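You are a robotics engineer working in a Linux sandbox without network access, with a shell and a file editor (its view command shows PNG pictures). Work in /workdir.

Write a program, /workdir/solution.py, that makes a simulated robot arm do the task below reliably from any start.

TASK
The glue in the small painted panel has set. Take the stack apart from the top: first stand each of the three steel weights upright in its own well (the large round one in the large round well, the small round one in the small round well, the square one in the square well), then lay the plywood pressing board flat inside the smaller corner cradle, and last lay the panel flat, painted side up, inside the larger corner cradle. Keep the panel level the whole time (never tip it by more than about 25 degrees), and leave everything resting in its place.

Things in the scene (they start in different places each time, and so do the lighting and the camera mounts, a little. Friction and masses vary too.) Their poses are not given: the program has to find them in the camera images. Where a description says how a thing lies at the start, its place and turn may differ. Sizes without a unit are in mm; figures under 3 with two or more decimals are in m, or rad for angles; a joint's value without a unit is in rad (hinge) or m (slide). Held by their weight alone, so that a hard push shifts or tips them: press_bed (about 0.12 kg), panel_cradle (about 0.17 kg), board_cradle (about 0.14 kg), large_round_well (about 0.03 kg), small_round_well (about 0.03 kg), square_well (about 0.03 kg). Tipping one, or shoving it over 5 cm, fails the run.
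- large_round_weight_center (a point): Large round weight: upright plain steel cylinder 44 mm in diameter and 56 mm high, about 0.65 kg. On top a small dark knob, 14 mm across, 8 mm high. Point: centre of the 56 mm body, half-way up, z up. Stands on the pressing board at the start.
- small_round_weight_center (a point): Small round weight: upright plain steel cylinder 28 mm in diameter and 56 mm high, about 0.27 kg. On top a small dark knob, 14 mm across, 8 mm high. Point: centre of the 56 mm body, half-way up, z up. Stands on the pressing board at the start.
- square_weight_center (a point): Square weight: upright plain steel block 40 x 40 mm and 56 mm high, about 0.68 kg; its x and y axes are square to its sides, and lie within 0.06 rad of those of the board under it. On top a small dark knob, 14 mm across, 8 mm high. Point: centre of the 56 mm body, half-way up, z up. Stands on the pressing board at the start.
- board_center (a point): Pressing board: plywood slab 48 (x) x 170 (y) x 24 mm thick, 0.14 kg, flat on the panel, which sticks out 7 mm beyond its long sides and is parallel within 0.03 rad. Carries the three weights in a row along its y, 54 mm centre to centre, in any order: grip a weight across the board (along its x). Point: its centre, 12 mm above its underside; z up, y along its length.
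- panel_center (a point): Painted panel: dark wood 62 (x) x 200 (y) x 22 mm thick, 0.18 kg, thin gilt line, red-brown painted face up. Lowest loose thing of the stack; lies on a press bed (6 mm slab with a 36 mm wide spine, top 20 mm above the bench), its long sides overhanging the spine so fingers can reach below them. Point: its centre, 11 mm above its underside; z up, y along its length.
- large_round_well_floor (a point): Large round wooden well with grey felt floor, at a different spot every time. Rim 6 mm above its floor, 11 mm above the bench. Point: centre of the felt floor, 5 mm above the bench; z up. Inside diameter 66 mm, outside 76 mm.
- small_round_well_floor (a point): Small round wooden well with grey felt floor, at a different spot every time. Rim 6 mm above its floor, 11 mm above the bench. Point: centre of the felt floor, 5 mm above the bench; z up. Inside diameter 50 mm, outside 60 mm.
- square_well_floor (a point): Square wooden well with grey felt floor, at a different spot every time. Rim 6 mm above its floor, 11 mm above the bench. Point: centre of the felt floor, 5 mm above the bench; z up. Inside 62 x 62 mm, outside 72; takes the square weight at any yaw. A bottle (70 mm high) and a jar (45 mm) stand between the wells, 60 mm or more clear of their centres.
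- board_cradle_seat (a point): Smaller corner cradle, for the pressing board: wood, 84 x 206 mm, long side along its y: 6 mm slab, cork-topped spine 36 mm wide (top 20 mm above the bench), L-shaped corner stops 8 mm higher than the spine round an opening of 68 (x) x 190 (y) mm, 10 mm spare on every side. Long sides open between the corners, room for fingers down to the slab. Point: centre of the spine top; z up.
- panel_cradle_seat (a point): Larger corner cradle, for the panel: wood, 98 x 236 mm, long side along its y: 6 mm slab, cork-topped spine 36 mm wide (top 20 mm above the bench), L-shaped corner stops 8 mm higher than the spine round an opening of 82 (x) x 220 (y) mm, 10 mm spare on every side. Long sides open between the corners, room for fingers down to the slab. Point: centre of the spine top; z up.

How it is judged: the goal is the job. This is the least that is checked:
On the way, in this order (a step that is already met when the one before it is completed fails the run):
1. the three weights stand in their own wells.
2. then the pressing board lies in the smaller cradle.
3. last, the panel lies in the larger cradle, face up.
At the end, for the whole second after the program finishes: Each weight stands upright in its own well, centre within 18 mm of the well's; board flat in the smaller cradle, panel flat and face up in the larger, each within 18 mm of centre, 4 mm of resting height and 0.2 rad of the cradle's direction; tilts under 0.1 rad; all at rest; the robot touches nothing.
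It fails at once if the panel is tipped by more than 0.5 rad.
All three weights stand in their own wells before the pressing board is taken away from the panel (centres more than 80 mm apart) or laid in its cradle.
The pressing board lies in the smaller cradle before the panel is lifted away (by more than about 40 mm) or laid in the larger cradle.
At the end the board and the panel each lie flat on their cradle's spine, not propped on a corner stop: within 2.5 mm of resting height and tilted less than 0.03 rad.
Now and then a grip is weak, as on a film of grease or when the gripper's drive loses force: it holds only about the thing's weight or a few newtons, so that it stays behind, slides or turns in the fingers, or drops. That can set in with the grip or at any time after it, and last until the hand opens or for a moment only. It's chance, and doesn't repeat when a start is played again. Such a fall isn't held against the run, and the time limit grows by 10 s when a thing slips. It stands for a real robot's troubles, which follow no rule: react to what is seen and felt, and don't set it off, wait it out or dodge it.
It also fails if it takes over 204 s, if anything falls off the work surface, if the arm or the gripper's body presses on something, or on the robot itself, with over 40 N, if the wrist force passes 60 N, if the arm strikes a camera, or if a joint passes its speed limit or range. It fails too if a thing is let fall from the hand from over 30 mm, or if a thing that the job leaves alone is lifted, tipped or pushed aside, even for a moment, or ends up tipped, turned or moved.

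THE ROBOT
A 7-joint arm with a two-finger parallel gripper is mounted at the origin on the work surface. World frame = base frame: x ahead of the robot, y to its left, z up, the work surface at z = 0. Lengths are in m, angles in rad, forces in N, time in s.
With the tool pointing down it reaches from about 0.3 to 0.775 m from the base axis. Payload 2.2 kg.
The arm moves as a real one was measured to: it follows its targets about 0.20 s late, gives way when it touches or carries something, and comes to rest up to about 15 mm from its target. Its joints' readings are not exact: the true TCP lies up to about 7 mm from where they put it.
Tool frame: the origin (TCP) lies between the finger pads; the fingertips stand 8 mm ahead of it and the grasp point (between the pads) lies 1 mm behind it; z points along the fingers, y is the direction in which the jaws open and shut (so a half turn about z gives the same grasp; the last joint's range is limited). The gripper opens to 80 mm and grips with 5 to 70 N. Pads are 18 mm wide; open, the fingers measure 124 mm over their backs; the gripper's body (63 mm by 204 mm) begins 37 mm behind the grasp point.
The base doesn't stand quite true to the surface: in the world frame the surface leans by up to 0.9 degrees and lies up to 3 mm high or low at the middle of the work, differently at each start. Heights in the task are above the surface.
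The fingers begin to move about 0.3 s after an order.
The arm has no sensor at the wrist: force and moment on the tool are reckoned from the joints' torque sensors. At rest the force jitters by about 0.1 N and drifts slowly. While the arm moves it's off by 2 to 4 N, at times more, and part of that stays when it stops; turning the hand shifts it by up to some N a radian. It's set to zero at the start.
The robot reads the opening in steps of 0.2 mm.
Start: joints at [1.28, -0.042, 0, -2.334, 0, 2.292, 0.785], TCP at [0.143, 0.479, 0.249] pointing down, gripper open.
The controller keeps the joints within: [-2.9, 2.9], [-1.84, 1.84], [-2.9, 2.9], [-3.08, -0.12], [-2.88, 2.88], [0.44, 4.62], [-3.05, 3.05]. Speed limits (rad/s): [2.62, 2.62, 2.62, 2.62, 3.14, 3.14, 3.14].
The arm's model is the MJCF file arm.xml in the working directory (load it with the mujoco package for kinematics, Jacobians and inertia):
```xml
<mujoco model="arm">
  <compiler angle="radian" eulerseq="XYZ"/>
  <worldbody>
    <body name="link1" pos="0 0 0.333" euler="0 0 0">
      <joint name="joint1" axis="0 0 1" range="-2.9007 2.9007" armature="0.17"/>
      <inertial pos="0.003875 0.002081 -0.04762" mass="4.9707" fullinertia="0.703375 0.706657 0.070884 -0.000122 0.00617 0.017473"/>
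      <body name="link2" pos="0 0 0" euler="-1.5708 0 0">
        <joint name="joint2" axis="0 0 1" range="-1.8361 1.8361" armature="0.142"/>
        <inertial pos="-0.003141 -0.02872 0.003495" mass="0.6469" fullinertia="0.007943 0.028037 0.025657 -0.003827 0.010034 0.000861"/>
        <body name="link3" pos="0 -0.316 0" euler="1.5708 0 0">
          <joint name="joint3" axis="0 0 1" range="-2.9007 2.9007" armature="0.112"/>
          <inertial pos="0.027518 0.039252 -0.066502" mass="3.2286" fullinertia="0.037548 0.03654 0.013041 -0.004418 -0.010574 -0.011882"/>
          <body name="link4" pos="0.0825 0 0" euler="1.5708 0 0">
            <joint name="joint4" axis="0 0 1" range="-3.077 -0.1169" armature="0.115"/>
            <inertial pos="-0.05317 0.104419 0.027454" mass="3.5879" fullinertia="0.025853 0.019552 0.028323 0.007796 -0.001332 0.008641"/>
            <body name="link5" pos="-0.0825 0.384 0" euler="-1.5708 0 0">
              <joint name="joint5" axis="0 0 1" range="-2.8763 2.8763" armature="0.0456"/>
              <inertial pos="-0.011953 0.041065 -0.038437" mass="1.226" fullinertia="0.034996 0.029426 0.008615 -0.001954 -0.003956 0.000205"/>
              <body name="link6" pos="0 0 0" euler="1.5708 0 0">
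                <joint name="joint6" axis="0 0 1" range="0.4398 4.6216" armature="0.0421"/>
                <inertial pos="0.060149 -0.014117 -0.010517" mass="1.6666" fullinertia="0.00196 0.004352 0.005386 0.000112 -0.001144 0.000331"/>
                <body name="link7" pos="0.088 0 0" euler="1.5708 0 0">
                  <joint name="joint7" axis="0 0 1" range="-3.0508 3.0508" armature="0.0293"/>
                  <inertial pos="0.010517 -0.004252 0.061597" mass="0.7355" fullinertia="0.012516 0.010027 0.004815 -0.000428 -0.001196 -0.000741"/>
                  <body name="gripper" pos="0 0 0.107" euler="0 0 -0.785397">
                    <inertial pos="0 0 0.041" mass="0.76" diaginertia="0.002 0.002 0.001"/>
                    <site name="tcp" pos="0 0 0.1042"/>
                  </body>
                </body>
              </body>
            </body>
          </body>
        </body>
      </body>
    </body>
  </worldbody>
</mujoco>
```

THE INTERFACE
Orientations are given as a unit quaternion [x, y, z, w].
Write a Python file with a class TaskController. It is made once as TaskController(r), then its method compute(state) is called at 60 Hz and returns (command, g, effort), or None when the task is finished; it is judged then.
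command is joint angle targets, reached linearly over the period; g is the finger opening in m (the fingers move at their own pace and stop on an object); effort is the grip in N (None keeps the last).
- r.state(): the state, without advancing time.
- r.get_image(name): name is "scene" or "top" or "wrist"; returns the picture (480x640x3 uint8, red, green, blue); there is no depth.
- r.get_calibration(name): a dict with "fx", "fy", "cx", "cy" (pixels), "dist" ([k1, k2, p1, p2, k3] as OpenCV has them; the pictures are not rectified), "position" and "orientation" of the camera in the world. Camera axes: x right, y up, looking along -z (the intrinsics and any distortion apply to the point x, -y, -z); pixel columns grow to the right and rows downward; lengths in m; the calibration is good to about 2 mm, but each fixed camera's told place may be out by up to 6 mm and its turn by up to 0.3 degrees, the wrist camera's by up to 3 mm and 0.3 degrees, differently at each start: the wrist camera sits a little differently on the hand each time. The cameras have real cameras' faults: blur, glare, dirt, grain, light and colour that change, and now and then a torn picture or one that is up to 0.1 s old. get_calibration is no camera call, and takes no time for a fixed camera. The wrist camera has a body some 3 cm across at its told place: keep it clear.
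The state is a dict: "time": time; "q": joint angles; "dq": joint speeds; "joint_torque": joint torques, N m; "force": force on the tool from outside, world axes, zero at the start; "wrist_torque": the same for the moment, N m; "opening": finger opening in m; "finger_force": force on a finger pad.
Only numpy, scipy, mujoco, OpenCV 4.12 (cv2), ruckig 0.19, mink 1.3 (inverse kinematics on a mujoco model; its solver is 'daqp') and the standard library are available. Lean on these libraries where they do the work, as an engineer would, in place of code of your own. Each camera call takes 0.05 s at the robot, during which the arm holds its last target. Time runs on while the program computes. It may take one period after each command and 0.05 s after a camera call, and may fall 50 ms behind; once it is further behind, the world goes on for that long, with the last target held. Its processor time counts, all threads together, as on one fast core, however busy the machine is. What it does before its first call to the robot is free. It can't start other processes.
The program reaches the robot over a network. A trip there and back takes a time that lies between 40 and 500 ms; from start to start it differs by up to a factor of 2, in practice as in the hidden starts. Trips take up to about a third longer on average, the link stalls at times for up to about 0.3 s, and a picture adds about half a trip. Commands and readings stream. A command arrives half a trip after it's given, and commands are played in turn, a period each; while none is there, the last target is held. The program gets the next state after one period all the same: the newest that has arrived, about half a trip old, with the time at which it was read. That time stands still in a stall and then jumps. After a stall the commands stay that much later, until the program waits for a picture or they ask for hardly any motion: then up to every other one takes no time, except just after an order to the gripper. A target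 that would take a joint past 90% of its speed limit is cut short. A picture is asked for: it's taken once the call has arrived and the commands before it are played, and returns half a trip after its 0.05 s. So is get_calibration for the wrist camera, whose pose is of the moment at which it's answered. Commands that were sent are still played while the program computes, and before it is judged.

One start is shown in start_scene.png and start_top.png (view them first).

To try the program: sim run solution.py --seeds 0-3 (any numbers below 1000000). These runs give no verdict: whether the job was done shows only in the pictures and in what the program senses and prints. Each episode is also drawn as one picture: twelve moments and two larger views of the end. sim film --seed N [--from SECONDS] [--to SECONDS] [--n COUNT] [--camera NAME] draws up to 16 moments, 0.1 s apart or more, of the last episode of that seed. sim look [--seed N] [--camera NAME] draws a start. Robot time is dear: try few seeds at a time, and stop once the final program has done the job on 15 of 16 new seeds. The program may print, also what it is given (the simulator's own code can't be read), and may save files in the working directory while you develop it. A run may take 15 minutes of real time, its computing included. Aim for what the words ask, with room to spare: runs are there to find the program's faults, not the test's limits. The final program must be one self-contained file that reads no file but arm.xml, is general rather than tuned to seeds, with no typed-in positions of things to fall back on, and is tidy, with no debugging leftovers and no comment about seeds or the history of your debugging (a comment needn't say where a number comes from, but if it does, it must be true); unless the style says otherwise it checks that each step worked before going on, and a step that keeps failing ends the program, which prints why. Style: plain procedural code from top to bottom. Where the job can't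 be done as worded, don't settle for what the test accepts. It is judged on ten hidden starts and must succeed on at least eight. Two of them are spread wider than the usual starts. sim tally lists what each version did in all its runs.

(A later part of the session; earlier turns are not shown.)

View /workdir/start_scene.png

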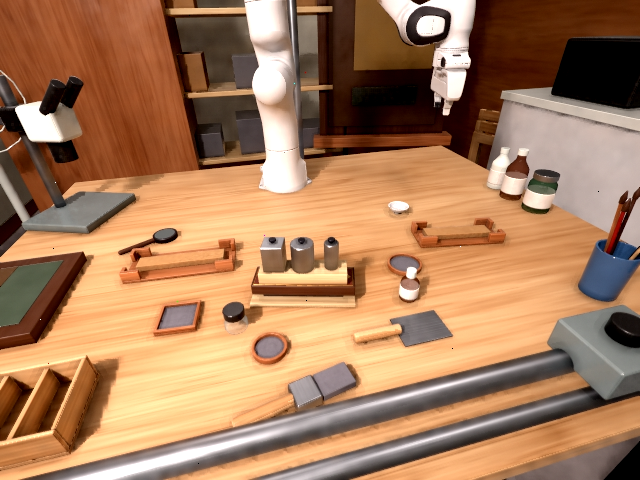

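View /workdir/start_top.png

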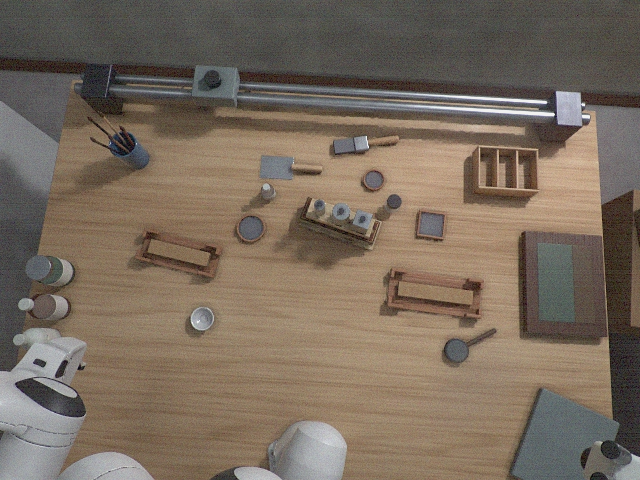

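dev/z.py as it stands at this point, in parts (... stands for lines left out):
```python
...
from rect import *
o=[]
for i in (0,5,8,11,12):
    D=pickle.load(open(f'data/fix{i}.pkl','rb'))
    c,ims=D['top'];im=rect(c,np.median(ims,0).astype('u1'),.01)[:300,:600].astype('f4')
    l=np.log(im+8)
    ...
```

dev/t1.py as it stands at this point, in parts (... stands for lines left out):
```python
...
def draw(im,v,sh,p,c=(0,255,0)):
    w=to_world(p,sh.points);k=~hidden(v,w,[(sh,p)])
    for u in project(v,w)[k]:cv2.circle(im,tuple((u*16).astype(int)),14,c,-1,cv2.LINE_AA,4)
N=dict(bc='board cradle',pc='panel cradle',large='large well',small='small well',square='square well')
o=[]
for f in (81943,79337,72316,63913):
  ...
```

```bash
cd /workdir; python dev/show.py 70333 53 70; cp pics/p.png pics/p1.png; python dev/show.py 74415 92 110; cp pics/p.png pics/p2.png; python dev/show.py 14274 0 26; python -c "
import cv2,numpy as np,pickle
cv2.imwrite('pics/p.png',np.vstack([cv2.imread(f'pics/p{i}.png')[np.r_[0:440,880:1320]] for i in (1,2)]))
D=pickle.load(open('data/run_14274.pkl','rb'));cv2.imwrite('pics/w.png',np.hstack([v[0][...,::-1] for v in D['views'][:2]]))"
```

View /workdir/pics/m.png

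View /workdir/pics/p.png

View /workdir/pics/w.png

```text
12  53.3 small weight   [720.9  90.8   6.1  -0.    0.    0. ] d [ 1.8 -0.5 -1.5  0. ] 0.46 0.95 
13  55.7 large weight   [457.1 250.8  66.7  -0.   -0.    0. ] d [-0.7  1.4 -0.2 94.6] 0.65 0.91 
14  68.4 large weight   [665.9 193.7   3.9  -0.   -0.    0. ] d [ 3.6 -1.7  0.1  0. ] 0.48 0.74 
55.7 grip ['large weight', array([ 457.1,  250.8,  105.7, 1476.2,    0. ,    0. ])] hand [ 458.1  248.9  200.4 1819.9   -0.5   -0.2]
59.8 carry ['large weight', array([ 457.1,  250.8,  105.7, 1476.2,    0. ,    0. ]), array([ 662.3,  195.4,   42.7, 1570.8,    0. ,    0. ])] hand [ 456.9  250.4  105.4 1475.9    0.8    3.3]
65.1 let_go ['large weight'] hand [ 664.2  196.2   52.8 1571.6   -0.9   -1.9]
16  92.5 board          [ 373.2  373.5   26.2 -106.9   -0.     0. ] d [5.5 3.1 1.  5.3] 0.51 0.82 
17  95.8 panel          [ 440.6 -264.6   17.9  -15.5   -0.    -0.1] d [ 0.9  5.1 -0.1  3.8] 0.70 1.00 
18 109.4 panel          [ 495.4   80.7   22.  -193.4   -0.1    0.2] d [ 4.8 -0.1 -0.1 -4. ] 0.58 0.93 
95.8 grip ['panel', array([ 440.6, -264.6,   30.9, 1555.2,    0. ,    0. ])] hand [ 441.3 -261.6  205.8 1553.5    0.3   -0.6]
100.1 carry ['panel', array([ 440.6, -264.6,   30.9, 1555.2,    0. ,    0. ]), array([ 490.6,   80.7,   35.1, 1381.3,    0. ,    0. ])] hand [ 441.1 -264.6   31.7 1554.7   -2.     2.7]
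106.1 let_go ['panel'] hand [ 491.9   80.8   40.8 1381.3   -3.8   -2.4]
 2   5.1 board cradle   [430.8 212.1   9.4 136.1  -0.1   0.1] d [10.8  2.1  9.4 31.4] 0.64 0.95 0.64/0.95 0.55/0.34
 3   8.2 board cradle   [430.4 211.4  10.  136.2  -0.1   0.1] d [-1.1 -0.4  0.6  0.1] 0.70 0.92 
 4  10.9 row            [ 475.9 -204.1   76.1   77.4    0.     0. ] d [ 5.9 -1.6  0.7 25. ] 0.61 0.79 0.44/0.57 0.41/0.45 0.61/0.79 0.58/0.59 0.41/0.52 0.41/0.42
 5  14.1 panel cradle   [ 869.5 -144.8    1.5   77.     0.     0. ] d [ 14.5 -19.8  -7.9  77. ] 0.33 0.07 0.30/0.00 0.33/0.07
 6  15.8 panel cradle   [ 862.9 -104.2   18.4   46.3   -0.     0. ] d [ 7.9 20.8  9.1 46.3] 0.46 0.07 0.39/0.09 0.46/0.07
 7  17.5 panel cradle   [873.8 -98.9   3.5 -87.3   0.   -0. ] d [ 18.8 -18.9  -5.9 -87.3] 0.32 0.00 0.28/0.00 0.32/0.00
 8  19.2 panel cradle   [874.9 -99.1   4.2  -2.2   0.   -0. ] d [ 19.9 -19.1  -5.1  -2.2] 0.47 0.10 0.43/0.00 0.47/0.10
 9  21.1 panel cradle   [ 858.4 -183.9   19.4   -0.4   -0.    -0. ] d [  3.4 -13.9  10.   -0.4] 0.29 0.16 0.30/0.00 0.29/0.16
10  22.8 panel cradle   [ 860.  -169.5   16.4    0.3   -0.    -0. ] d [5.  0.5 7.  0.3] 0.43 0.09 0.36/0.07 0.43/0.09
```

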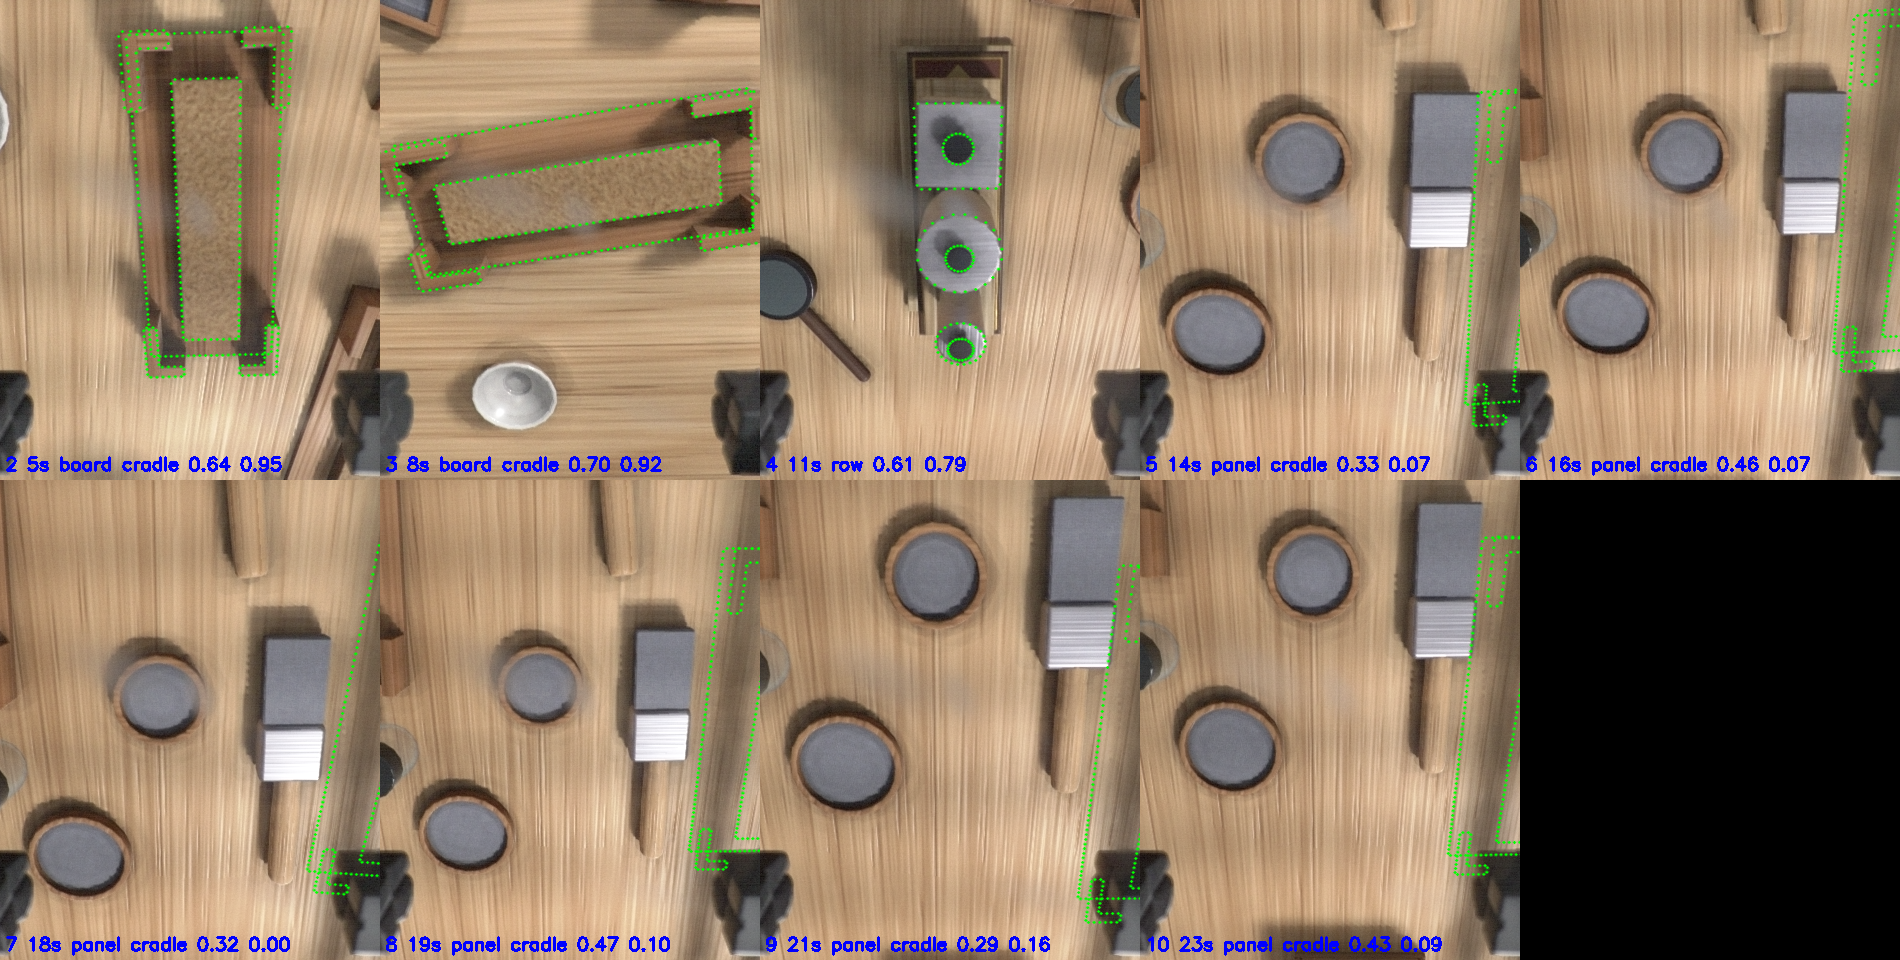

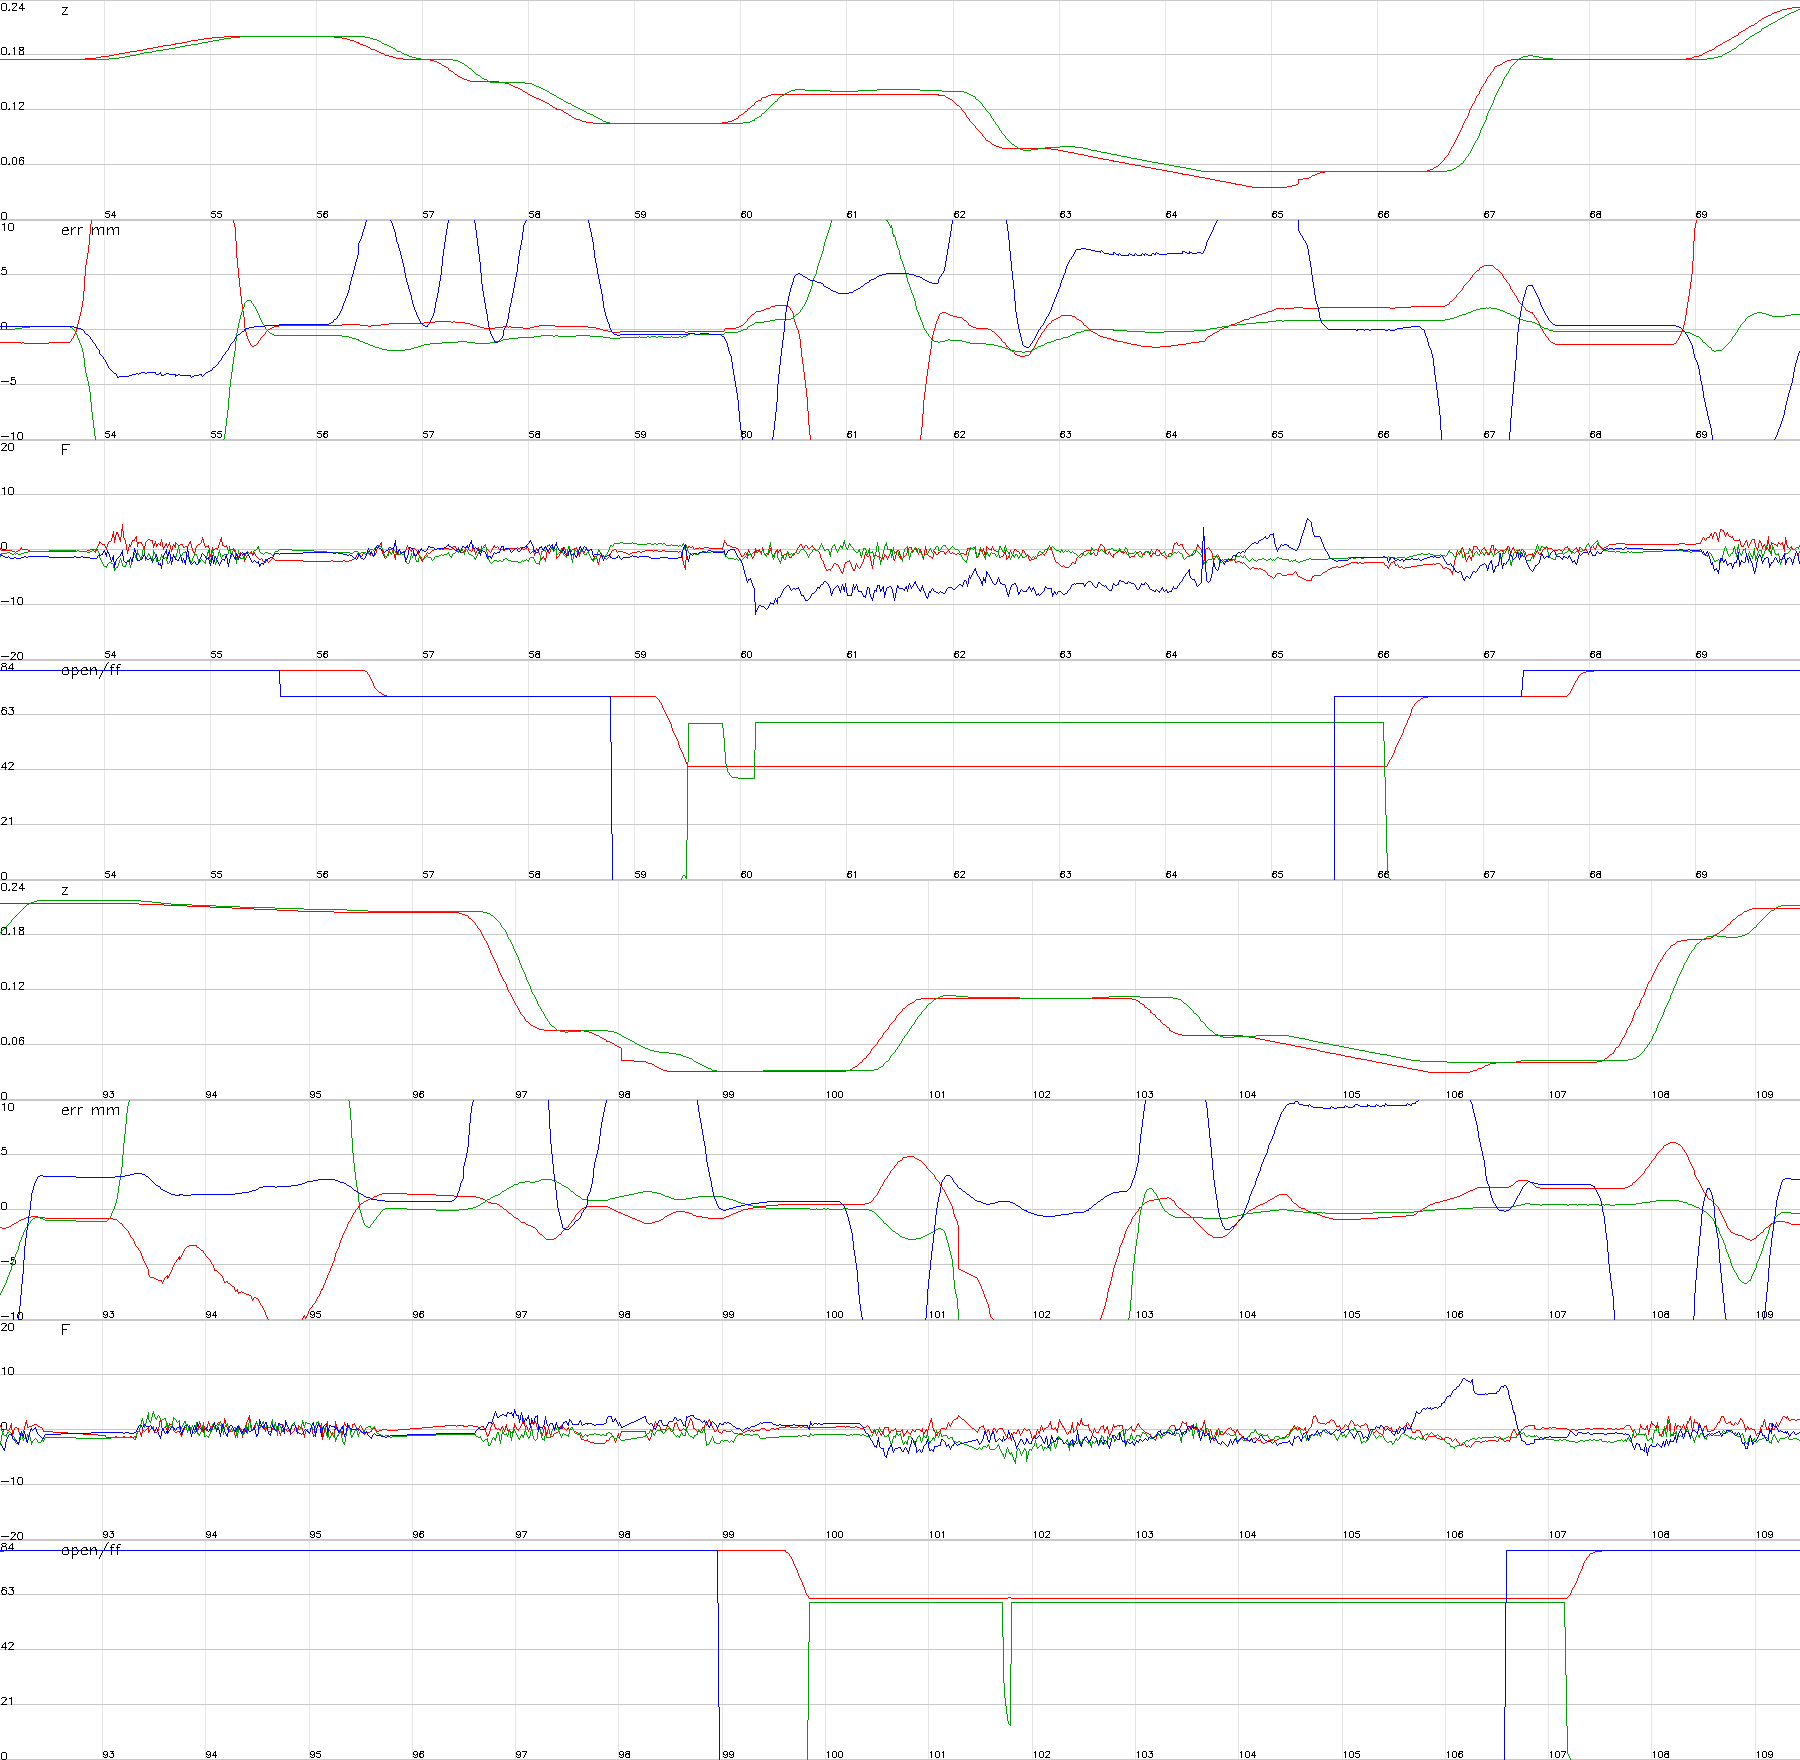

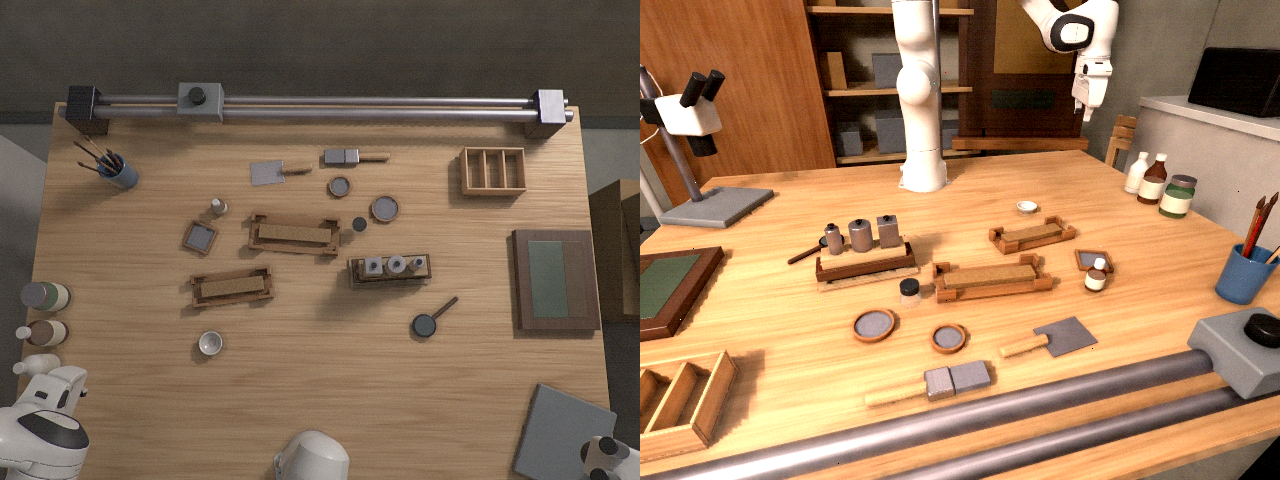

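```bash
cd /workdir; python - <<'E'
import sys;sys.path.insert(0,'dev')
from ed import Ed
e=Ed('dev/part1.py')
e.rep("import itertools\n","import itertools\nfrom collections import namedtuple\n")
e.rep('''class Failure''','''Thing = namedtuple("Thing", "shape pose")


class Failure''')
e.rep('''def outline(''','''def at_height(pose, z):
    return np.r_[pose[:2], z, pose[3:]]


def distance(a, b):
    """Level distance between two poses."""
    return np.linalg.norm(a[:2] - b[:2])


def outline(''')
e.rep("def make_shape(solids","def make_shape(kind, solids")
e.rep("SimpleNamespace(solids=solids,","SimpleNamespace(kind=kind, solids=solids,")
e.rep("make_shape([(polygon, 0, 0.056)",'make_shape("weight", [(polygon, 0, 0.056)')
e.rep("make_shape([(outside",'make_shape("well", [(outside')
e.rep("make_shape(solids, edges, [(slab",'make_shape("cradle", solids, edges, [(slab')
e.rep("make_shape([(polygon, 0, height)",'make_shape("slab", [(polygon, 0, height)')
e.rep("make_shape([(circle(0.036)",'make_shape("clutter", [(circle(0.036)')
e.rep("make_shape([(circle(0.038)",'make_shape("clutter", [(circle(0.038)')
e.rep("make_shape(solids, edges, patches, 0.058",'make_shape("stack", solids, edges, patches, 0.058')
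e.rep('''def well_shape''','''def toppled_shape(weight):
    """A weight on its side, its knob towards +y."""
    body, knob = rectangle(weight.width, 0.056), rectangle(0.014, 0.008, 0, 0.032)
    axis = weight.width / 2
    top = weight.width if weight.period else axis      # a cylinder's outline is level with its axis
    return make_shape("toppled", [(body, 0, top)], [(body, top, EITHER), (knob, axis, DARKER)],
                      [(knob, KNOB), (body, STEEL)], top, 2 * np.pi, width=weight.width, mass=weight.mass)


def well_shape''')
e.rep('''    "bottle":''','''    "press bed": make_shape("clutter", [(rectangle(0.080, 0.215), 0, 0.006), (rectangle(0.036, 0.190), 0.006, 0.020)],
                            [(rectangle(0.080, 0.215), 0.006, EITHER)], [], 0.006, np.pi),
    "bottle":''')
e.rep('''ROW = (''','''TOPPLED = {name: toppled_shape(SHAPES[name]) for name in WEIGHTS}
ROW = (''')
e.between("def best_peaks","def match_shape",'''def best_peaks(scores, yaws, low, step, z, count):
    """(score, pose) of the best separate peaks within the arm's reach; one score map per yaw."""
    best, which = np.max(scores, axis=0), np.argmax(scores, axis=0)
    rows, columns = np.indices(best.shape)
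    radius = np.hypot(low[0] + step * columns, low[1] + step * rows)
    best[(radius < REACH[0]) | (radius > REACH[1])] = -1
    peaks = []
    for _ in range(count):
        _, score, _, cell = cv2.minMaxLoc(best)
        peaks.append((score, level_pose(*(low + step * np.array(cell)), z, yaws[which[cell[::-1]]])))
        cv2.circle(best, cell, int(0.045 / step), -1, -1)
    return peaks


''')
e.rep("def features(image)","REACH = (0.28, 0.78)\n\n\ndef features(image)")
e.rep('''    return best_peaks([correlate(plan, t) for t in templates], yaws, low, step, z, count)''','''    rows, columns = np.round(border[::-1] / step).astype(int)
    scores = [correlate(plan, t)[rows:-rows, columns:-columns] for t in templates]
    return best_peaks(scores, yaws, low + border, step, z, count)''')
e.rep('''def hidden(''','''def all_yaws(shape, degrees):
    half = (shape.period or 1) / 2
    return np.arange(-half, half, np.radians(degrees))


def hidden(''')
e.rep("one of the (shape, pose) things","one of the things")
e.rep("z_sigma, reaches, tilt_sigma=0.002):","z_sigma, tilt_sigma, reaches):")
e.between("def measure(","\0" if 0 else "    yaws = guess[3]",'''def measure(view, shape, guess, others=(), reach=0.03, yaw_reach=0.14, z_sigma=0.01, tilt_sigma=0.002):
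    """Find a shape near a guess in a wrist picture: (pose, colour score, share of edges found)."""
''')
e.between("    sight = to_world","    pose, support = max",'''    rough[4:] = guess[4:]
    sight = to_world(rough, np.array([0, 0, shape.patch_height])) - view.position
    fits = [fit_edges(view, shape, rough + np.r_[sight / sight[2] * dz, 0, 0, 0], others, z_sigma, tilt_sigma,
                      (10, 8, 6, 4, 3, 3)) for dz in (0, -0.7 * z_sigma, 0.7 * z_sigma)]
    # Colour misleads where steel stands on felt, so the outline is also searched for by itself.
    for start in (guess, np.r_[guess[:2], fits[0][0][2:]]):
        start = slide_outline(view, shape, start, min(reach, 0.02))
        fits.append(fit_edges(view, shape, start, others, z_sigma, tilt_sigma, (4, 3, 3)))
''')
e=Ed('dev/part2.py')
e.between("    step, yaw_step = (0.005","\n\n# ----",'''    step, degrees = (0.005, 6) if shape.kind == "cradle" else (0.003, 15)
    peaks = match_shape(view, shape, 0.0, BENCH_LOW, BENCH_HIGH, all_yaws(shape, degrees), step, 5)
    return [pose for _, pose in peaks]


def changed_spots(before, after, known):
    """Places where something has turned up between two top pictures, apart from the known things."""
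    step = 0.003
    plans = [plan_view(view, 0.025, BENCH_LOW, BENCH_HIGH, step) for view in (before, after)]
    change = np.linalg.norm(cv2.GaussianBlur(plans[1] - plans[0], (0, 0), 1.5) * [0.6, 1, 1], axis=2)
    for shape, pose in known:
        corners = np.vstack([to_world(pose, np.c_[polygon, np.full(len(polygon), z)])
                             for polygon, bottom, top in shape.solids for z in (bottom, top)])
        rays = corners - after.position
        cells = (after.position + rays * ((0.025 - after.position[2]) / rays[:, 2:]))[:, :2] - BENCH_LOW
        hull = cv2.convexHull(np.round(cells / step).astype(np.int32))
        cv2.fillConvexPoly(change, hull, 0)
        cv2.polylines(change, [hull], True, 0, 5)
    peaks = best_peaks([cv2.GaussianBlur(change, (0, 0), 4)], [0.0], BENCH_LOW, step, 0.0, 3)
    return [pose for _, pose in peaks]
''')
e.rep('''def at_height(pose, z):
    return np.r_[pose[:2], z, pose[3:]]


''','')
e.rep("SAFE_Z = 0.19  ","SAFE_Z = 0.175 ")
e.between("def make_arm","def hand_pose",'''def make_arm(robot):
    model = mujoco.MjModel.from_xml_path("arm.xml")
    state = robot.state()
    arm = SimpleNamespace(
        robot=robot, state=state, read_at=state["time"], force=np.zeros(3), camera_shift=np.zeros(2),
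        model=model, data=mujoco.MjData(model), solver=mink.Configuration(model, state["q"]),
        reach_task=mink.FrameTask("tcp", "site", position_cost=1.0, orientation_cost=0.5),
        posture_task=mink.PostureTask(model, cost=[0, 0, 0.02, 0, 0, 0, 0]),
        limits=[mink.ConfigurationLimit(model, min_distance_from_limits=0.08)],
        velocity=np.zeros(7), sliding=np.zeros(7), torque=np.zeros(7),
        bias=np.zeros(6), steady=np.zeros(6), correcting=True,
        opening=OPEN, holding=False, load=0.0, held_width=0.0, last_held=None)
    arm.posture_task.set_target(state["q"])
    arm.hand = hand_pose(arm)
    arm.target = arm.parking = level_pose(*arm.hand[:4])
    return arm


''')
e.rep('''def lead(''','''def joint_velocity(arm, solver, pose):
    """Joint speeds that take a solver's configuration to a hand pose in one period."""
    arm.reach_task.set_target(mink.SE3.from_rotation_and_translation(
        mink.SO3.from_matrix(rotation(pose) @ FLIP), pose[:3]))
    return mink.solve_ik(solver, [arm.reach_task, arm.posture_task], PERIOD, "daqp", damping=1e-4, limits=arm.limits)


def can_follow(arm, poses):
    """Whether the joints can take the hand smoothly through a list of poses."""
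    solver = mink.Configuration(arm.model, arm.solver.q)
    for start, end in itertools.pairwise([arm.target, *poses]):
        count = 2 + int(np.max(np.abs(end - start) / ([0.01] * 3 + [0.04] * 3)))
        for pose in np.linspace(start, end, count):
            velocity = joint_velocity(arm, solver, pose)
            solver.integrate_inplace(velocity, PERIOD)
            if np.abs(velocity).max() * PERIOD > 0.15 or np.linalg.norm(arm.reach_task.compute_error(solver)) > 0.004:
                return False
    return True


def lead(''')
e.between("    wanted = target + arm.bias","    arm.solver.integrate",'''    velocity = joint_velocity(arm, arm.solver, target + arm.bias)
    velocity /= max(1.0, np.abs(velocity).max() / 1.8)
''')
e.rep('''    distance = np.abs(target - arm.target)
    arm.target = target
    arm.steady = np.where(distance > 1e-7, 0.0, arm.steady + PERIOD)
    if max(distance[:2].max(), distance[3]) > 1e-7:
        arm.steady[:] = 0.0
        arm.bias *= np.exp(-max(distance[:2].max(), 0.1 * distance[3]) / 0.04)
''','''    change = np.abs(target - arm.target) * [1, 1, 1, 0.1, 0.1, 0.1]
    arm.target = target
    arm.steady = np.where(change > 1e-8, 0.0, arm.steady + PERIOD)
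    sideways = np.delete(change, 2).max()
    if sideways > 1e-8:
        arm.steady[:] = 0.0
        arm.bias *= np.exp(-sideways / 0.04)
''')
e.rep('''    if arm.holding and arm.state["opening"] < 0.009:
        arm.holding, arm.load, arm.lost_at = False, 0.0, arm.hand.copy()
''','''    if arm.holding and arm.state["opening"] > arm.held_width - 0.003:
        arm.last_held = arm.hand
    if arm.holding and arm.state["opening"] < 0.009:      # a weight caught by its knob is still held
        arm.holding, arm.load = False, 0.0
''')
e.rep("    request.max_velocity = [min(speed, np.interp(stretch, [0.62, 0.77], [0.35, 0.16]))] * 3 + [1.3, 0.7, 0.7]\n",
'''    speed = min(speed, np.interp(stretch, [0.62, 0.77], [0.35, 0.16]))
    leaning = max(np.abs(goal[4:]).max(), np.abs(arm.target[4:]).max()) > 0.4
    request.max_velocity = [min(speed, 0.15)] * 3 + [0.6] * 3 if leaning else [speed] * 3 + [1.3, 0.6, 0.6]
''')
e.between("def travel(","def set_fingers",'''def travel(arm, goal):
    """Take the empty hand to a pose, keeping above everything on the way."""
    if distance(goal, arm.target) > 0.05 or np.abs(goal - arm.target)[3:].max() > 0.3:
        yield from move(arm, at_height(arm.target, max(arm.target[2], SAFE_Z)))
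        yield from move(arm, at_height(goal, max(goal[2], SAFE_Z)))
    yield from move(arm, goal)


''')
s=e.s[:e.s.index("def obstacle_points")]
s+='''def other_things(world, name):
    return [thing for other, thing in world.items() if other != name]


def obstacle_points(things):
    """Points on the sides and top edges of things."""
    return np.vstack([to_world(pose, outline(polygon, z, 0.008)[0]) for shape, pose in things
                      for polygon, bottom, top in shape.solids for z in np.arange(top, bottom, -0.015)])


def clearance(hand, opening, points):
    """Least distance from fingers, gripper body, camera and wrist to the points,
    and from all but the fingers to the bench."""
    half = opening / 2
    boxes = np.array([([-0.011, half, -0.008], [0.011, half + 0.022, 0.038]),
                      ([-0.011, -half - 0.022, -0.008], [0.011, -half, 0.038]),
                      ([-0.032, -0.102, 0.038], [0.032, 0.102, 0.40]),
                      ([0.0, -0.030, 0.064], [0.100, 0.020, 0.40]),
                      ([-0.055, -0.055, 0.100], [0.055, 0.055, 0.40])])
    local = to_local(hand, points[np.linalg.norm(points[:, :2] - hand[:2], axis=1) < 0.25])
    outside = np.maximum(boxes[:, :1] - local, local - boxes[:, 1:])
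    gaps = np.linalg.norm(np.maximum(outside, 0), axis=2) + np.minimum(outside.max(axis=2), 0)
    lowest = hand[2] + np.min(boxes[2:] * rotation(hand)[2], axis=1).sum(axis=1).min()
    return gaps.min(initial=lowest)


def carry_height(start, end, radius, points):
    """Height for the underside of a carried thing to pass over everything near its way."""
    if distance(start, end) < 0.02:
        return 0.045
    way = np.linspace(start[:2], end[:2], 40)
    near = np.linalg.norm(points[:, None, :2] - way, axis=2).min(axis=1) < radius + 0.025
    bottle_top = 0.070      # cleared always, in case the bottle was not seen
    return points[near, 2].max(initial=bottle_top) + 0.028


# ---------------------------------------------------------------- looking

def look_pose(arm, thing):
    """Where the wrist camera has a good view of a thing."""
    shape, pose = thing
    ahead, above = {"stack": (-0.008, 0.115), "cradle": (-0.008, 0.165), "slab": (-0.008, 0.165),
                    "well": (0.035, 0.165), "weight": (0.0, 0.075), "toppled": (0.055, 0.150)}[shape.kind]
    yaw = arm.target[3] if distance(pose, arm.target) < 0.05 else np.pi / 2
    if shape.kind in ("stack", "cradle", "slab"):
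        yaw = nearest_yaw(pose, pose[3] + np.pi / 2, np.pi, np.pi / 2)
    place = pose[:2] - turn(yaw) @ [ahead, 0]
    place *= min(1.0, 0.74 / np.linalg.norm(place))
    return level_pose(*place, max(pose[2] + shape.patch_height + above, SAFE_Z), yaw)


# Later tries look from a little aside, which moves glare and dirt off the thing.
VIEWPOINTS = np.array([[0, 0, 0, 0, 0, 0], [-0.02, 0, 0.02, 0, 0, 0], [-0.01, 0.01, 0.01, -0.7, 0, 0]])


def bench_height(world, place):
    """Height of the bench near a place, from the cradles and the press bed."""
    poses = [pose for name, (shape, pose) in world.items() if shape.kind == "cradle" or name == "press bed"]
    if not poses:
        return 0.0
    return np.average([pose[2] for pose in poses], weights=[(distance(pose, place) + 0.05) ** -2 for pose in poses])


def identify_stack(view, guess):
    """The things of the stack near the guess, or nothing if it is not there."""
    fits = [(measure(view, row_shape(order), guess), order) for order in itertools.permutations(WEIGHTS)]
    (row, score, support), order = max(fits, key=lambda fit: fit[0][1] + fit[0][2])
    if score < 0.25 or support < 0.55:
        return {}
    poses = {name: np.r_[to_world(row, np.array([0, y, 0])), row[3:]] for name, y in zip(order, ROW)}
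    for name, z in (("board", BOARD_Z), ("panel", PANEL_Z), ("press bed", 0.0)):
        poses[name] = at_height(row, row[2] - WEIGHT_Z + z)
    return {name: Thing(SHAPES[name], pose) for name, pose in poses.items()}


def identify_holder(view, guess, kind, world):
    """The well or cradle near the guess, or nothing if there is no new one."""
    yaw_reach, z_sigma = (0.8, 0.002) if kind == "well" else (0.14, 0.01)
    fits = {name: measure(view, shape, guess, list(world.values()), 0.035, yaw_reach, z_sigma)
            for name, shape in SHAPES.items() if shape.kind == kind}
    name = max(fits, key=lambda n: fits[n][1] + fits[n][2])
    pose, score, support = fits[name]
    return {name: Thing(SHAPES[name], pose)} if score > 0.35 and support > 0.6 and name not in world else {}


def calibrate_camera(arm, cradle):
    """Find where the wrist camera really sits by measuring a cradle again with the hand turned."""
    first_yaw = arm.hand[3]
    for angle in (-1.7, -1.2):
        yield from move(arm, level_pose(*arm.target[:3], first_yaw + angle))
        view = yield from wrist_view(arm)
        second, _, support = measure(view, *cradle, reach=0.015, yaw_reach=0.0, z_sigma=0.002)
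        shift = np.linalg.solve(turn(first_yaw) - turn(arm.hand[3]), second[:2] - cradle.pose[:2])
        if support > 0.6 and np.linalg.norm(shift) < 0.010:
            arm.camera_shift = shift
            cradle.pose[:2] += turn(first_yaw) @ shift
            return True
    return False


def survey(arm, top):
    """Find everything: guesses from the fixed cameras, each confirmed with the wrist camera."""
    world, shifts, calibrated = {}, [], False
    scene = fixed_view(arm, "scene", 1)

    def is_free(place):
        return all(distance(place, pose) > (0.075 if shape.period == np.pi else 0.05) for shape, pose in world.values())

    def guesses_for(name):
        from_top = candidates(top, name)
        yield from from_top[:2]
        yield from candidates(scene, name)[:3]
        yield from from_top[2:]

    for group in (("stack", "board cradle", "panel cradle"), ("large well", "small well", "square well")):
        sources = {name: guesses_for(name) for name in group}
        guesses = {}
        while missing := [n for n in group if ("board" if n == "stack" else n) not in world]:
            for name in missing:
                if name not in guesses or not is_free(guesses[name]):
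                    guesses[name] = next(filter(is_free, sources[name]), None)
                if guesses[name] is None:
                    raise Failure(f"cannot find the {name}")
            name = min(missing, key=lambda n: distance(guesses[n], arm.target))
            guess = guesses.pop(name)
            guess[2] += bench_height(world, guess)
            shape = row_shape(WEIGHTS) if name == "stack" else SHAPES[name]
            viewpoint = look_pose(arm, Thing(shape, guess))
            for aside in VIEWPOINTS[:2]:
                yield from travel(arm, viewpoint + aside)
                view = yield from wrist_view(arm)
                found = identify_stack(view, guess) if name == "stack" else identify_holder(view, guess, shape.kind, world)
                if found:
                    world.update(found)
                    shifts.append(np.mean([pose[:2] for _, pose in found.values()], axis=0) - guess[:2])
                    if shape.kind == "cradle" and not calibrated:
                        calibrated = yield from calibrate_camera(arm, *found.values())
                    break

    arm.top_shift = np.median(shifts, axis=0)
    for name in ("jar", "bottle"):
        for pose in filter(is_free, candidates(top, name)):
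            world[name] = Thing(SHAPES[name], level_pose(*(pose[:2] + arm.top_shift), bench_height(world, pose), 0.0))
            break
    return world


def locate(arm, world, name, loose=False):
    """Measure a thing where it is believed to be; if loose, it may lean or lie higher than
    believed. Returns whether it is there."""
    shape, guess = world[name]
    z_sigma, tilt_sigma = (0.005 if shape.kind in ("slab", "cradle") else 0.002), 0.002
    if loose:
        z_sigma, tilt_sigma = (0.015, 0.15) if shape.kind == "slab" else (0.004, 0.002)
    viewpoint = look_pose(arm, world[name])
    for aside in VIEWPOINTS:
        yield from travel(arm, viewpoint + aside)
        view = yield from wrist_view(arm)
        pose, _, support = measure(view, shape, guess, other_things(world, name), 0.018, 0.14, z_sigma, tilt_sigma)
        if support > 0.55:
            world[name] = Thing(shape, pose)
            return True
    return False


# ---------------------------------------------------------------- finding a fallen thing

def resting_heights(world, name, place, radius):
    """Heights of the bench and of the tops of other things within a radius of a place."""
    heights = [bench_height(world, place)]
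    for shape, pose in other_things(world, name):
        spot = to_local(pose, np.r_[place[:2], pose[2]])[:2]
        heights += [pose[2] + top for polygon, _, top in shape.solids if shape.kind != "weight"
                    and cv2.pointPolygonTest(polygon.astype(np.float32), tuple(spot), True) > -radius]
    return heights


def spot_fallen(view, world, name, spot):
    """The best explanation in a wrist picture of how a thing has come to rest near a spot."""
    others, fits = other_things(world, name), []
    lookalikes = [world[other].pose for other in (*WEIGHTS, "jar") if other != name and other in world]
    levels = np.unique(np.round(np.array(resting_heights(world, name, spot, 0.07)) / 0.02)) * 0.02
    for shape, z in itertools.product([SHAPES[name], TOPPLED[name]] if name in WEIGHTS else [SHAPES[name]], levels):
        slab = shape.kind == "slab"
        yaws = all_yaws(shape, 6 if slab else 15)
        for _, guess in match_shape(view, shape, z, spot[:2] - 0.07, spot[:2] + 0.07, yaws, 0.003, 2):
            below = min(resting_heights(world, name, guess, 0.05 if slab else 0.005), key=lambda h: abs(h - z))
            if abs(below - z) > 0.012 or (not slab and any(distance(guess, pose) < 0.025 for pose in lookalikes)):
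                continue
            pose, score, support = measure(view, shape, at_height(guess, below), others, 0.012, 0.14,
                                           *((0.015, 0.15) if slab else (0.004, 0.002)))
            if support > 0.5:
                fits.append((score + support, Thing(shape, pose)))
    return max(fits, key=lambda fit: fit[0])[1] if fits else None


def search(arm, world, name, top_at_start, near):
    """Find a thing that is not where it should be: near a place, or where the top picture has changed."""
    def spots():
        if any(distance(near, world[n].pose) < 0.06 for n in ("press bed", HOMES[name], name)):
            yield near
        yield None

    for spot in spots():
        places = [spot]
        if spot is None:
            yield from travel(arm, arm.parking)
            yield from wait(arm, LAG)
            moved = [world[n] for n in HOMES if n != name] + [Thing(row_shape(WEIGHTS), at_height(
                world["press bed"].pose, WEIGHT_Z)), Thing(SHAPES["board"], at_height(world["press bed"].pose, BOARD_Z)),
                Thing(SHAPES["panel"], at_height(world["press bed"].pose, PANEL_Z))]
            moved = [Thing(shape, pose - np.r_[arm.top_shift, 0, 0, 0, 0]) for shape, pose in moved]
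            places = changed_spots(top_at_start, fixed_view(arm, "top"), moved)
            places = [place + np.r_[arm.top_shift, 0, 0, 0, 0] for place in places]
            places.insert(1, near)
        for place in places:
            viewpoint = place[:2] - [0, 0.02]
            yield from travel(arm, level_pose(*viewpoint * min(1.0, 0.72 / np.linalg.norm(viewpoint)), 0.24, np.pi / 2))
            fallen = spot_fallen((yield from wrist_view(arm)), world, name, place)
            if fallen:
                world[name] = fallen
                if (yield from locate(arm, world, name, loose=True)):
                    return
    raise Failure(f"cannot find the {name}")


# ---------------------------------------------------------------- handling

def finger_gap(shape):
    return min(shape.width + 0.026, OPEN)


def grip_choices(world, name):
    """Ways to grip a thing, the preferred first: (hand pose, the grip's offset along the hand's x
    and its height above the underside once the thing is level, the hand's pitch by then)."""
    shape, pose = world[name]
    if shape.kind == "weight":
        in_row = distance(pose, world["board"].pose) < 0.08 and pose[2] > world["board"].pose[2] + 0.015
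        yaw = world["board"].pose[3] if in_row and not shape.period else pose[3]
        for angle in hand_yaws(pose, yaw + np.pi / 2, np.pi if in_row else shape.period or np.pi / 12):
            yield level_pose(*pose[:2], pose[2] + 0.039, angle), 0.0, 0.039, 0.0, 0
    elif shape.kind == "toppled":
        # Gripped leaning towards its knob, it stands upright when the hand has swung a quarter turn.
        point = to_world(pose, np.array([0, 0.009, max(shape.width / 2, 0.017)]))
        for pitch in np.radians([35, 25, 45, -45, -55]):
            for angle in hand_yaws(pose, pose[3] + np.sign(pitch) * np.pi / 2, 2 * np.pi):
                yield np.r_[point, angle, pitch, 0], 0.0, 0.037, pitch - np.sign(pitch) * np.pi / 2, 0
    else:
        for rank, (along, depth) in enumerate(itertools.product((0, 0.015, -0.015, 0.03, -0.03), (0.009, 0.005))):
            for angle in hand_yaws(pose, pose[3] + np.pi / 2, np.pi):
                side = np.sign(np.sin(angle - pose[3]))
                axes = rotation(pose) @ rotation(level_pose(0, 0, 0, side * np.pi / 2))
                point = to_world(pose, np.array([0, side * along, shape.height - depth]))
                tilt = Rotation.from_matrix(axes).as_euler("ZYX")[1:]
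                yield np.r_[point, angle, tilt], along, shape.height - depth, 0.0, rank


def plan_transfer(arm, world, name):
    """Hand poses for gripping a thing and setting it down, and the hand's height in between:
    those with room round the hand and the least turning."""
    shape = world[name].shape
    home_shape, home = world[HOMES[name]]
    points, gap = obstacle_points(other_things(world, name)), finger_gap(shape)
    enough = 0.010 if shape.kind == "slab" else 0.018
    # Pressing down slides the hand a little away from the base, so aim that much short.
    aim = home[:2] * (1 - 0.0025 / np.linalg.norm(home[:2]))

    @functools.cache
    def places(along, up, pitch):
        hands = [np.r_[aim + turn(angle) @ [along, 0], home[2] + home_shape.seat + up, angle, pitch, 0]
                 for angle in hand_yaws(home, home[3] + np.pi / 2, SHAPES[name].period or np.pi / 12)]
        return [(hand, min(clearance(hand, gap, points), enough)) for hand in hands]

    plans = []
    for pick, along, up, pitch, rank in grip_choices(world, name):
        room = min(clearance(pick, gap, points), enough)
        for place, place_room in places(along, up, pitch):
            turning = abs(pick[3] - arm.target[3]) + abs(place[3] - pick[3]) + abs(place[3] - np.pi / 2)
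            plans.append((0.001 * turning + 0.0005 * rank - room - place_room, pick, place, up))
    radius = np.linalg.norm(shape.solids[0][0], axis=1).max() + (0.1 if shape.kind == "toppled" else 0.0)
    z = carry_height(world[name].pose, home, radius, points)
    for _, pick, place, up in sorted(plans, key=lambda plan: plan[0])[:60]:
        height = max(z + up, pick[2] + 0.02, 0.13 if shape.kind == "toppled" else 0.0)
        if can_follow(arm, [at_height(pick, SAFE_Z), pick, at_height(pick, height), at_height(place, height), place,
                            at_height(place, SAFE_Z)]):
            return pick, place, height
    raise Failure(f"the arm cannot reach the {name} as it lies")


def pushed_up(arm, newtons):
    """A stop condition: the upward force on the hand has grown by so much since now."""
    start = arm.force[2]
    return lambda: arm.force[2] > start + newtons


def grip_is_firm(arm):
    return arm.state["finger_force"] > 0.8 * GRIP_FORCE


def grip(arm, name, shape, pick):
    """Lower the hand round a thing and close it. Returns whether the thing is firmly held."""
    arm.opening = finger_gap(shape)
    yield from travel(arm, at_height(pick, pick[2] + 0.045))
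    yield from settle(arm)
    blocked = pushed_up(arm, 10.0)
    if not ((yield from move(arm, pick, 0.06, blocked)) and (yield from settle(arm, 0.0015, blocked))):
        print(f"the fingers met something on their way down to the {name}")
        return False
    arm.correcting = False
    yield from set_fingers(arm, 0.0)
    arm.correcting = True
    if abs(arm.state["opening"] - shape.width) > 0.005 or not grip_is_firm(arm):
        print(f"poor grip on the {name}: {1000 * arm.state['opening']:.0f} mm, {arm.state['finger_force']:.0f} N")
        return False
    arm.holding, arm.held_width, arm.last_held = True, arm.state["opening"], arm.hand
    return True


def set_down(arm, place):
    """Lower the held thing until it is felt to rest."""
    yield from move(arm, at_height(place, min(place[2] + 0.035, arm.target[2])), 0.15)
    yield from settle(arm)
    touched = pushed_up(arm, 5.0 + 0.5 * arm.load)
    for _ in range(4):
        yield from move(arm, at_height(place, place[2] - 0.030), 0.022, lambda: touched() or not arm.holding)
        yield from wait(arm, 0.25)
        if touched() or not arm.holding:
            return


def carry(arm, name, pick, place, height):
    """Take the gripped thing to its place. Returns whether it got there in the hand."""
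    arm.load = 9.81 * SHAPES[name].mass
    yield from move(arm, at_height(pick, height), 0.15)
    if arm.holding and not grip_is_firm(arm):
        print(f"the grip on the {name} has weakened; putting it back")
        yield from set_down(arm, pick)
        return False
    if arm.holding:
        yield from move(arm, at_height(place, height), 0.30, lambda: not arm.holding)
    if arm.holding:
        yield from set_down(arm, place)
    if not arm.holding:
        print(f"the {name} slipped out of the fingers")
    return arm.holding


def let_go(arm, shape):
    """Take the push off, open the fingers and rise."""
    arm.correcting, arm.holding, arm.load = False, False, 0.0
    yield from move(arm, at_height(arm.target, max(arm.target[2], arm.hand[2] - arm.bias[2])))
    yield from set_fingers(arm, finger_gap(shape))
    arm.correcting = True
    yield from move(arm, at_height(arm.target, max(arm.target[2], SAFE_Z)), 0.25)
    arm.opening = OPEN


def is_seated(world, name):
    """Whether a thing rests at the right height and wholly inside its rim or corner stops."""
    (shape, pose), (home_shape, home) = world[name], world[HOMES[name]]
    polygon = shape.solids[0][0]
    base = to_local(home, to_world(pose, np.c_[polygon, np.zeros(len(polygon))]))
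    room = np.abs(home_shape.solids[0][0]).max(axis=0) - (0.005 if home_shape.kind == "well" else 0.008)
    spread = np.abs(base[:, :2]) if home_shape.period else np.linalg.norm(base[:, :2], axis=1)[:, None]
    return (shape.kind != "toppled" and np.all(spread < room - 0.002)
            and np.all(np.abs(base[:, 2] - home_shape.seat) < 0.007))


def put_away(arm, world, name, top_at_start, unsure):
    """Move one thing to its place, trying again until it is both felt and seen to rest there.
    unsure names the things which a fall may have disturbed."""
    home = HOMES[name]
    felt_right, fell = True, False
    for attempt in range(7):
        if fell or not (yield from locate(arm, world, name, loose=name in unsure)):
            near = arm.last_held if fell else world[name].pose
            yield from search(arm, world, name, top_at_start, near)
            felt_right, fell = False, False
            unsure.update(other for other, (_, pose) in world.items()
                          if min(distance(pose, near), distance(pose, world[name].pose)) < 0.16)
        unsure.discard(name)
        if felt_right and is_seated(world, name):
            print(f"{arm.state['time']:5.1f} s: the {name} rests in the {home}")
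            return
        if attempt == 6:
            break
        if home in unsure or (attempt > 0 and distance(world[name].pose, world[home].pose) < 0.03):
            unsure.discard(home)
            if not (yield from locate(arm, world, home)):
                print(f"cannot see the {home} well; taking it to be where it was")

        shape = world[name].shape
        pick, place, height = plan_transfer(arm, world, name)
        if (yield from grip(arm, name, shape, pick)):
            if (yield from carry(arm, name, pick, place, height)):
                # Resting too high, it has either slid in the fingers or come down on a rim or a stop.
                felt_right = abs(arm.hand[2] - place[2]) < 0.0055
                home_shape, home_pose = world[home]
                world[name] = Thing(SHAPES[name], at_height(home_pose, home_pose[2] + home_shape.seat))
            else:
                fell = not arm.holding
        yield from let_go(arm, shape)
    raise Failure(f"the {name} would not stay in the {home}")


def do_job(arm):
    try:
        top = fixed_view(arm, "top")
        world = yield from survey(arm, top)
        # A well close to the stack is served last, when no tall weight is left in the hand's way.
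        order = sorted(WEIGHTS, key=lambda n: -distance(world[HOMES[n]].pose, world["board"].pose))
        order += ["board", "panel"]
        done, unsure = set(), set()
        while waiting := [name for name in order if name not in done or name in unsure]:
            yield from put_away(arm, world, waiting[0], top, unsure)
            done.add(waiting[0])
        print("done")
    except Failure as reason:
        print(f"stopped: {reason}")


'''+e.s[e.s.index("class TaskController"):]
e.s=s;e.save()
e=Ed('dev/part1.py');e.rep("import itertools\n","import functools\nimport itertools\n")
e=Ed('dev/hook.py')
e.rep("n=[n for n,s in SHAPES.items() if s is shape]","n=[n for n,s in SHAPES.items() if s is shape]+['top '+n for n,s in TOPPLED.items() if s is shape]")
e.rep("r,shape.points,a,k));","(r[0].copy(),*r[1:]),shape.points,a,k));")
e=Ed('dev/summ.py');e.rep("a[2][3]","a[2][2]")
E
sh dev/mk.sh
cat > dev/t2.py <<'E'
import sys;sys.path.insert(0,'.');sys.path.insert(0,'dev')
from solution import *;import pickle,coarse2
for i in range(16):
    D=pickle.load(open(f'data/fix{i}.pkl','rb'));c,ims=D['top'];A=coarse2.assign(coarse2.survey(coarse2.camera(c),np.median(ims,0)))
    top=flatten(make_view(np.median(ims,0),c));sc=flatten(make_view(D['scene'][1][0],D['scene'][0]));line=''
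    for k,n in dict(stack='stack',bc='board cradle',pc='panel cradle',large='large well',small='small well',square='square well',bottle='bottle').items():
        line+=' %s '%k+'/'.join(str(next((j for j,p in enumerate(candidates(v,n)) if distance(p,A[k])<.035),'-')) for v in (top,sc))
    print(i,line)
E
OMP_NUM_THREADS=1 python dev/t2.py
```

```text
0  stack 0/- bc 0/- pc 1/- large 0/1 small 0/0 square 0/2 bottle 0/0
1  stack 0/0 bc 0/- pc 0/- large 0/2 small 0/0 square 0/0 bottle 0/-
2  stack 0/- bc 0/- pc 0/- large 0/1 small 0/0 square 0/1 bottle 0/0
3  stack 0/0 bc 0/4 pc 0/3 large 0/0 small 0/2 square 0/- bottle 0/0
4  stack 0/0 bc 0/- pc 0/- large 0/0 small 0/0 square 0/1 bottle 0/1
5  stack 0/0 bc 0/- pc 0/2 large 0/0 small 0/0 square 0/0 bottle 1/-
6  stack 0/0 bc 0/- pc 1/1 large 0/1 small 0/0 square 0/2 bottle 0/-
7  stack 0/0 bc 0/- pc 0/- large 0/0 small 0/0 square 0/0 bottle 2/0
8  stack 0/0 bc 0/- pc 0/- large 0/2 small 0/2 square 0/1 bottle 1/-
9  stack 0/0 bc 0/- pc 0/- large 0/2 small 0/1 square 0/1 bottle 0/1
10  stack 0/0 bc 0/- pc 0/- large 0/4 small 0/0 square 0/1 bottle 0/1
11  stack 0/0 bc 0/- pc 0/- large 0/1 small 0/0 square 0/1 bottle 0/0
12  stack 0/0 bc 0/- pc 0/- large 0/2 small 0/0 square 0/1 bottle 2/0
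13  stack 0/0 bc 0/3 pc 0/- large 0/1 small 0/1 square 0/1 bottle 0/-
14  stack 0/0 bc 0/1 pc 0/- large 0/4 small 0/0 square 0/1 bottle 1/1
15  stack 0/0 bc 0/- pc 0/- large 0/0 small 0/0 square 0/- bottle 1/1
```

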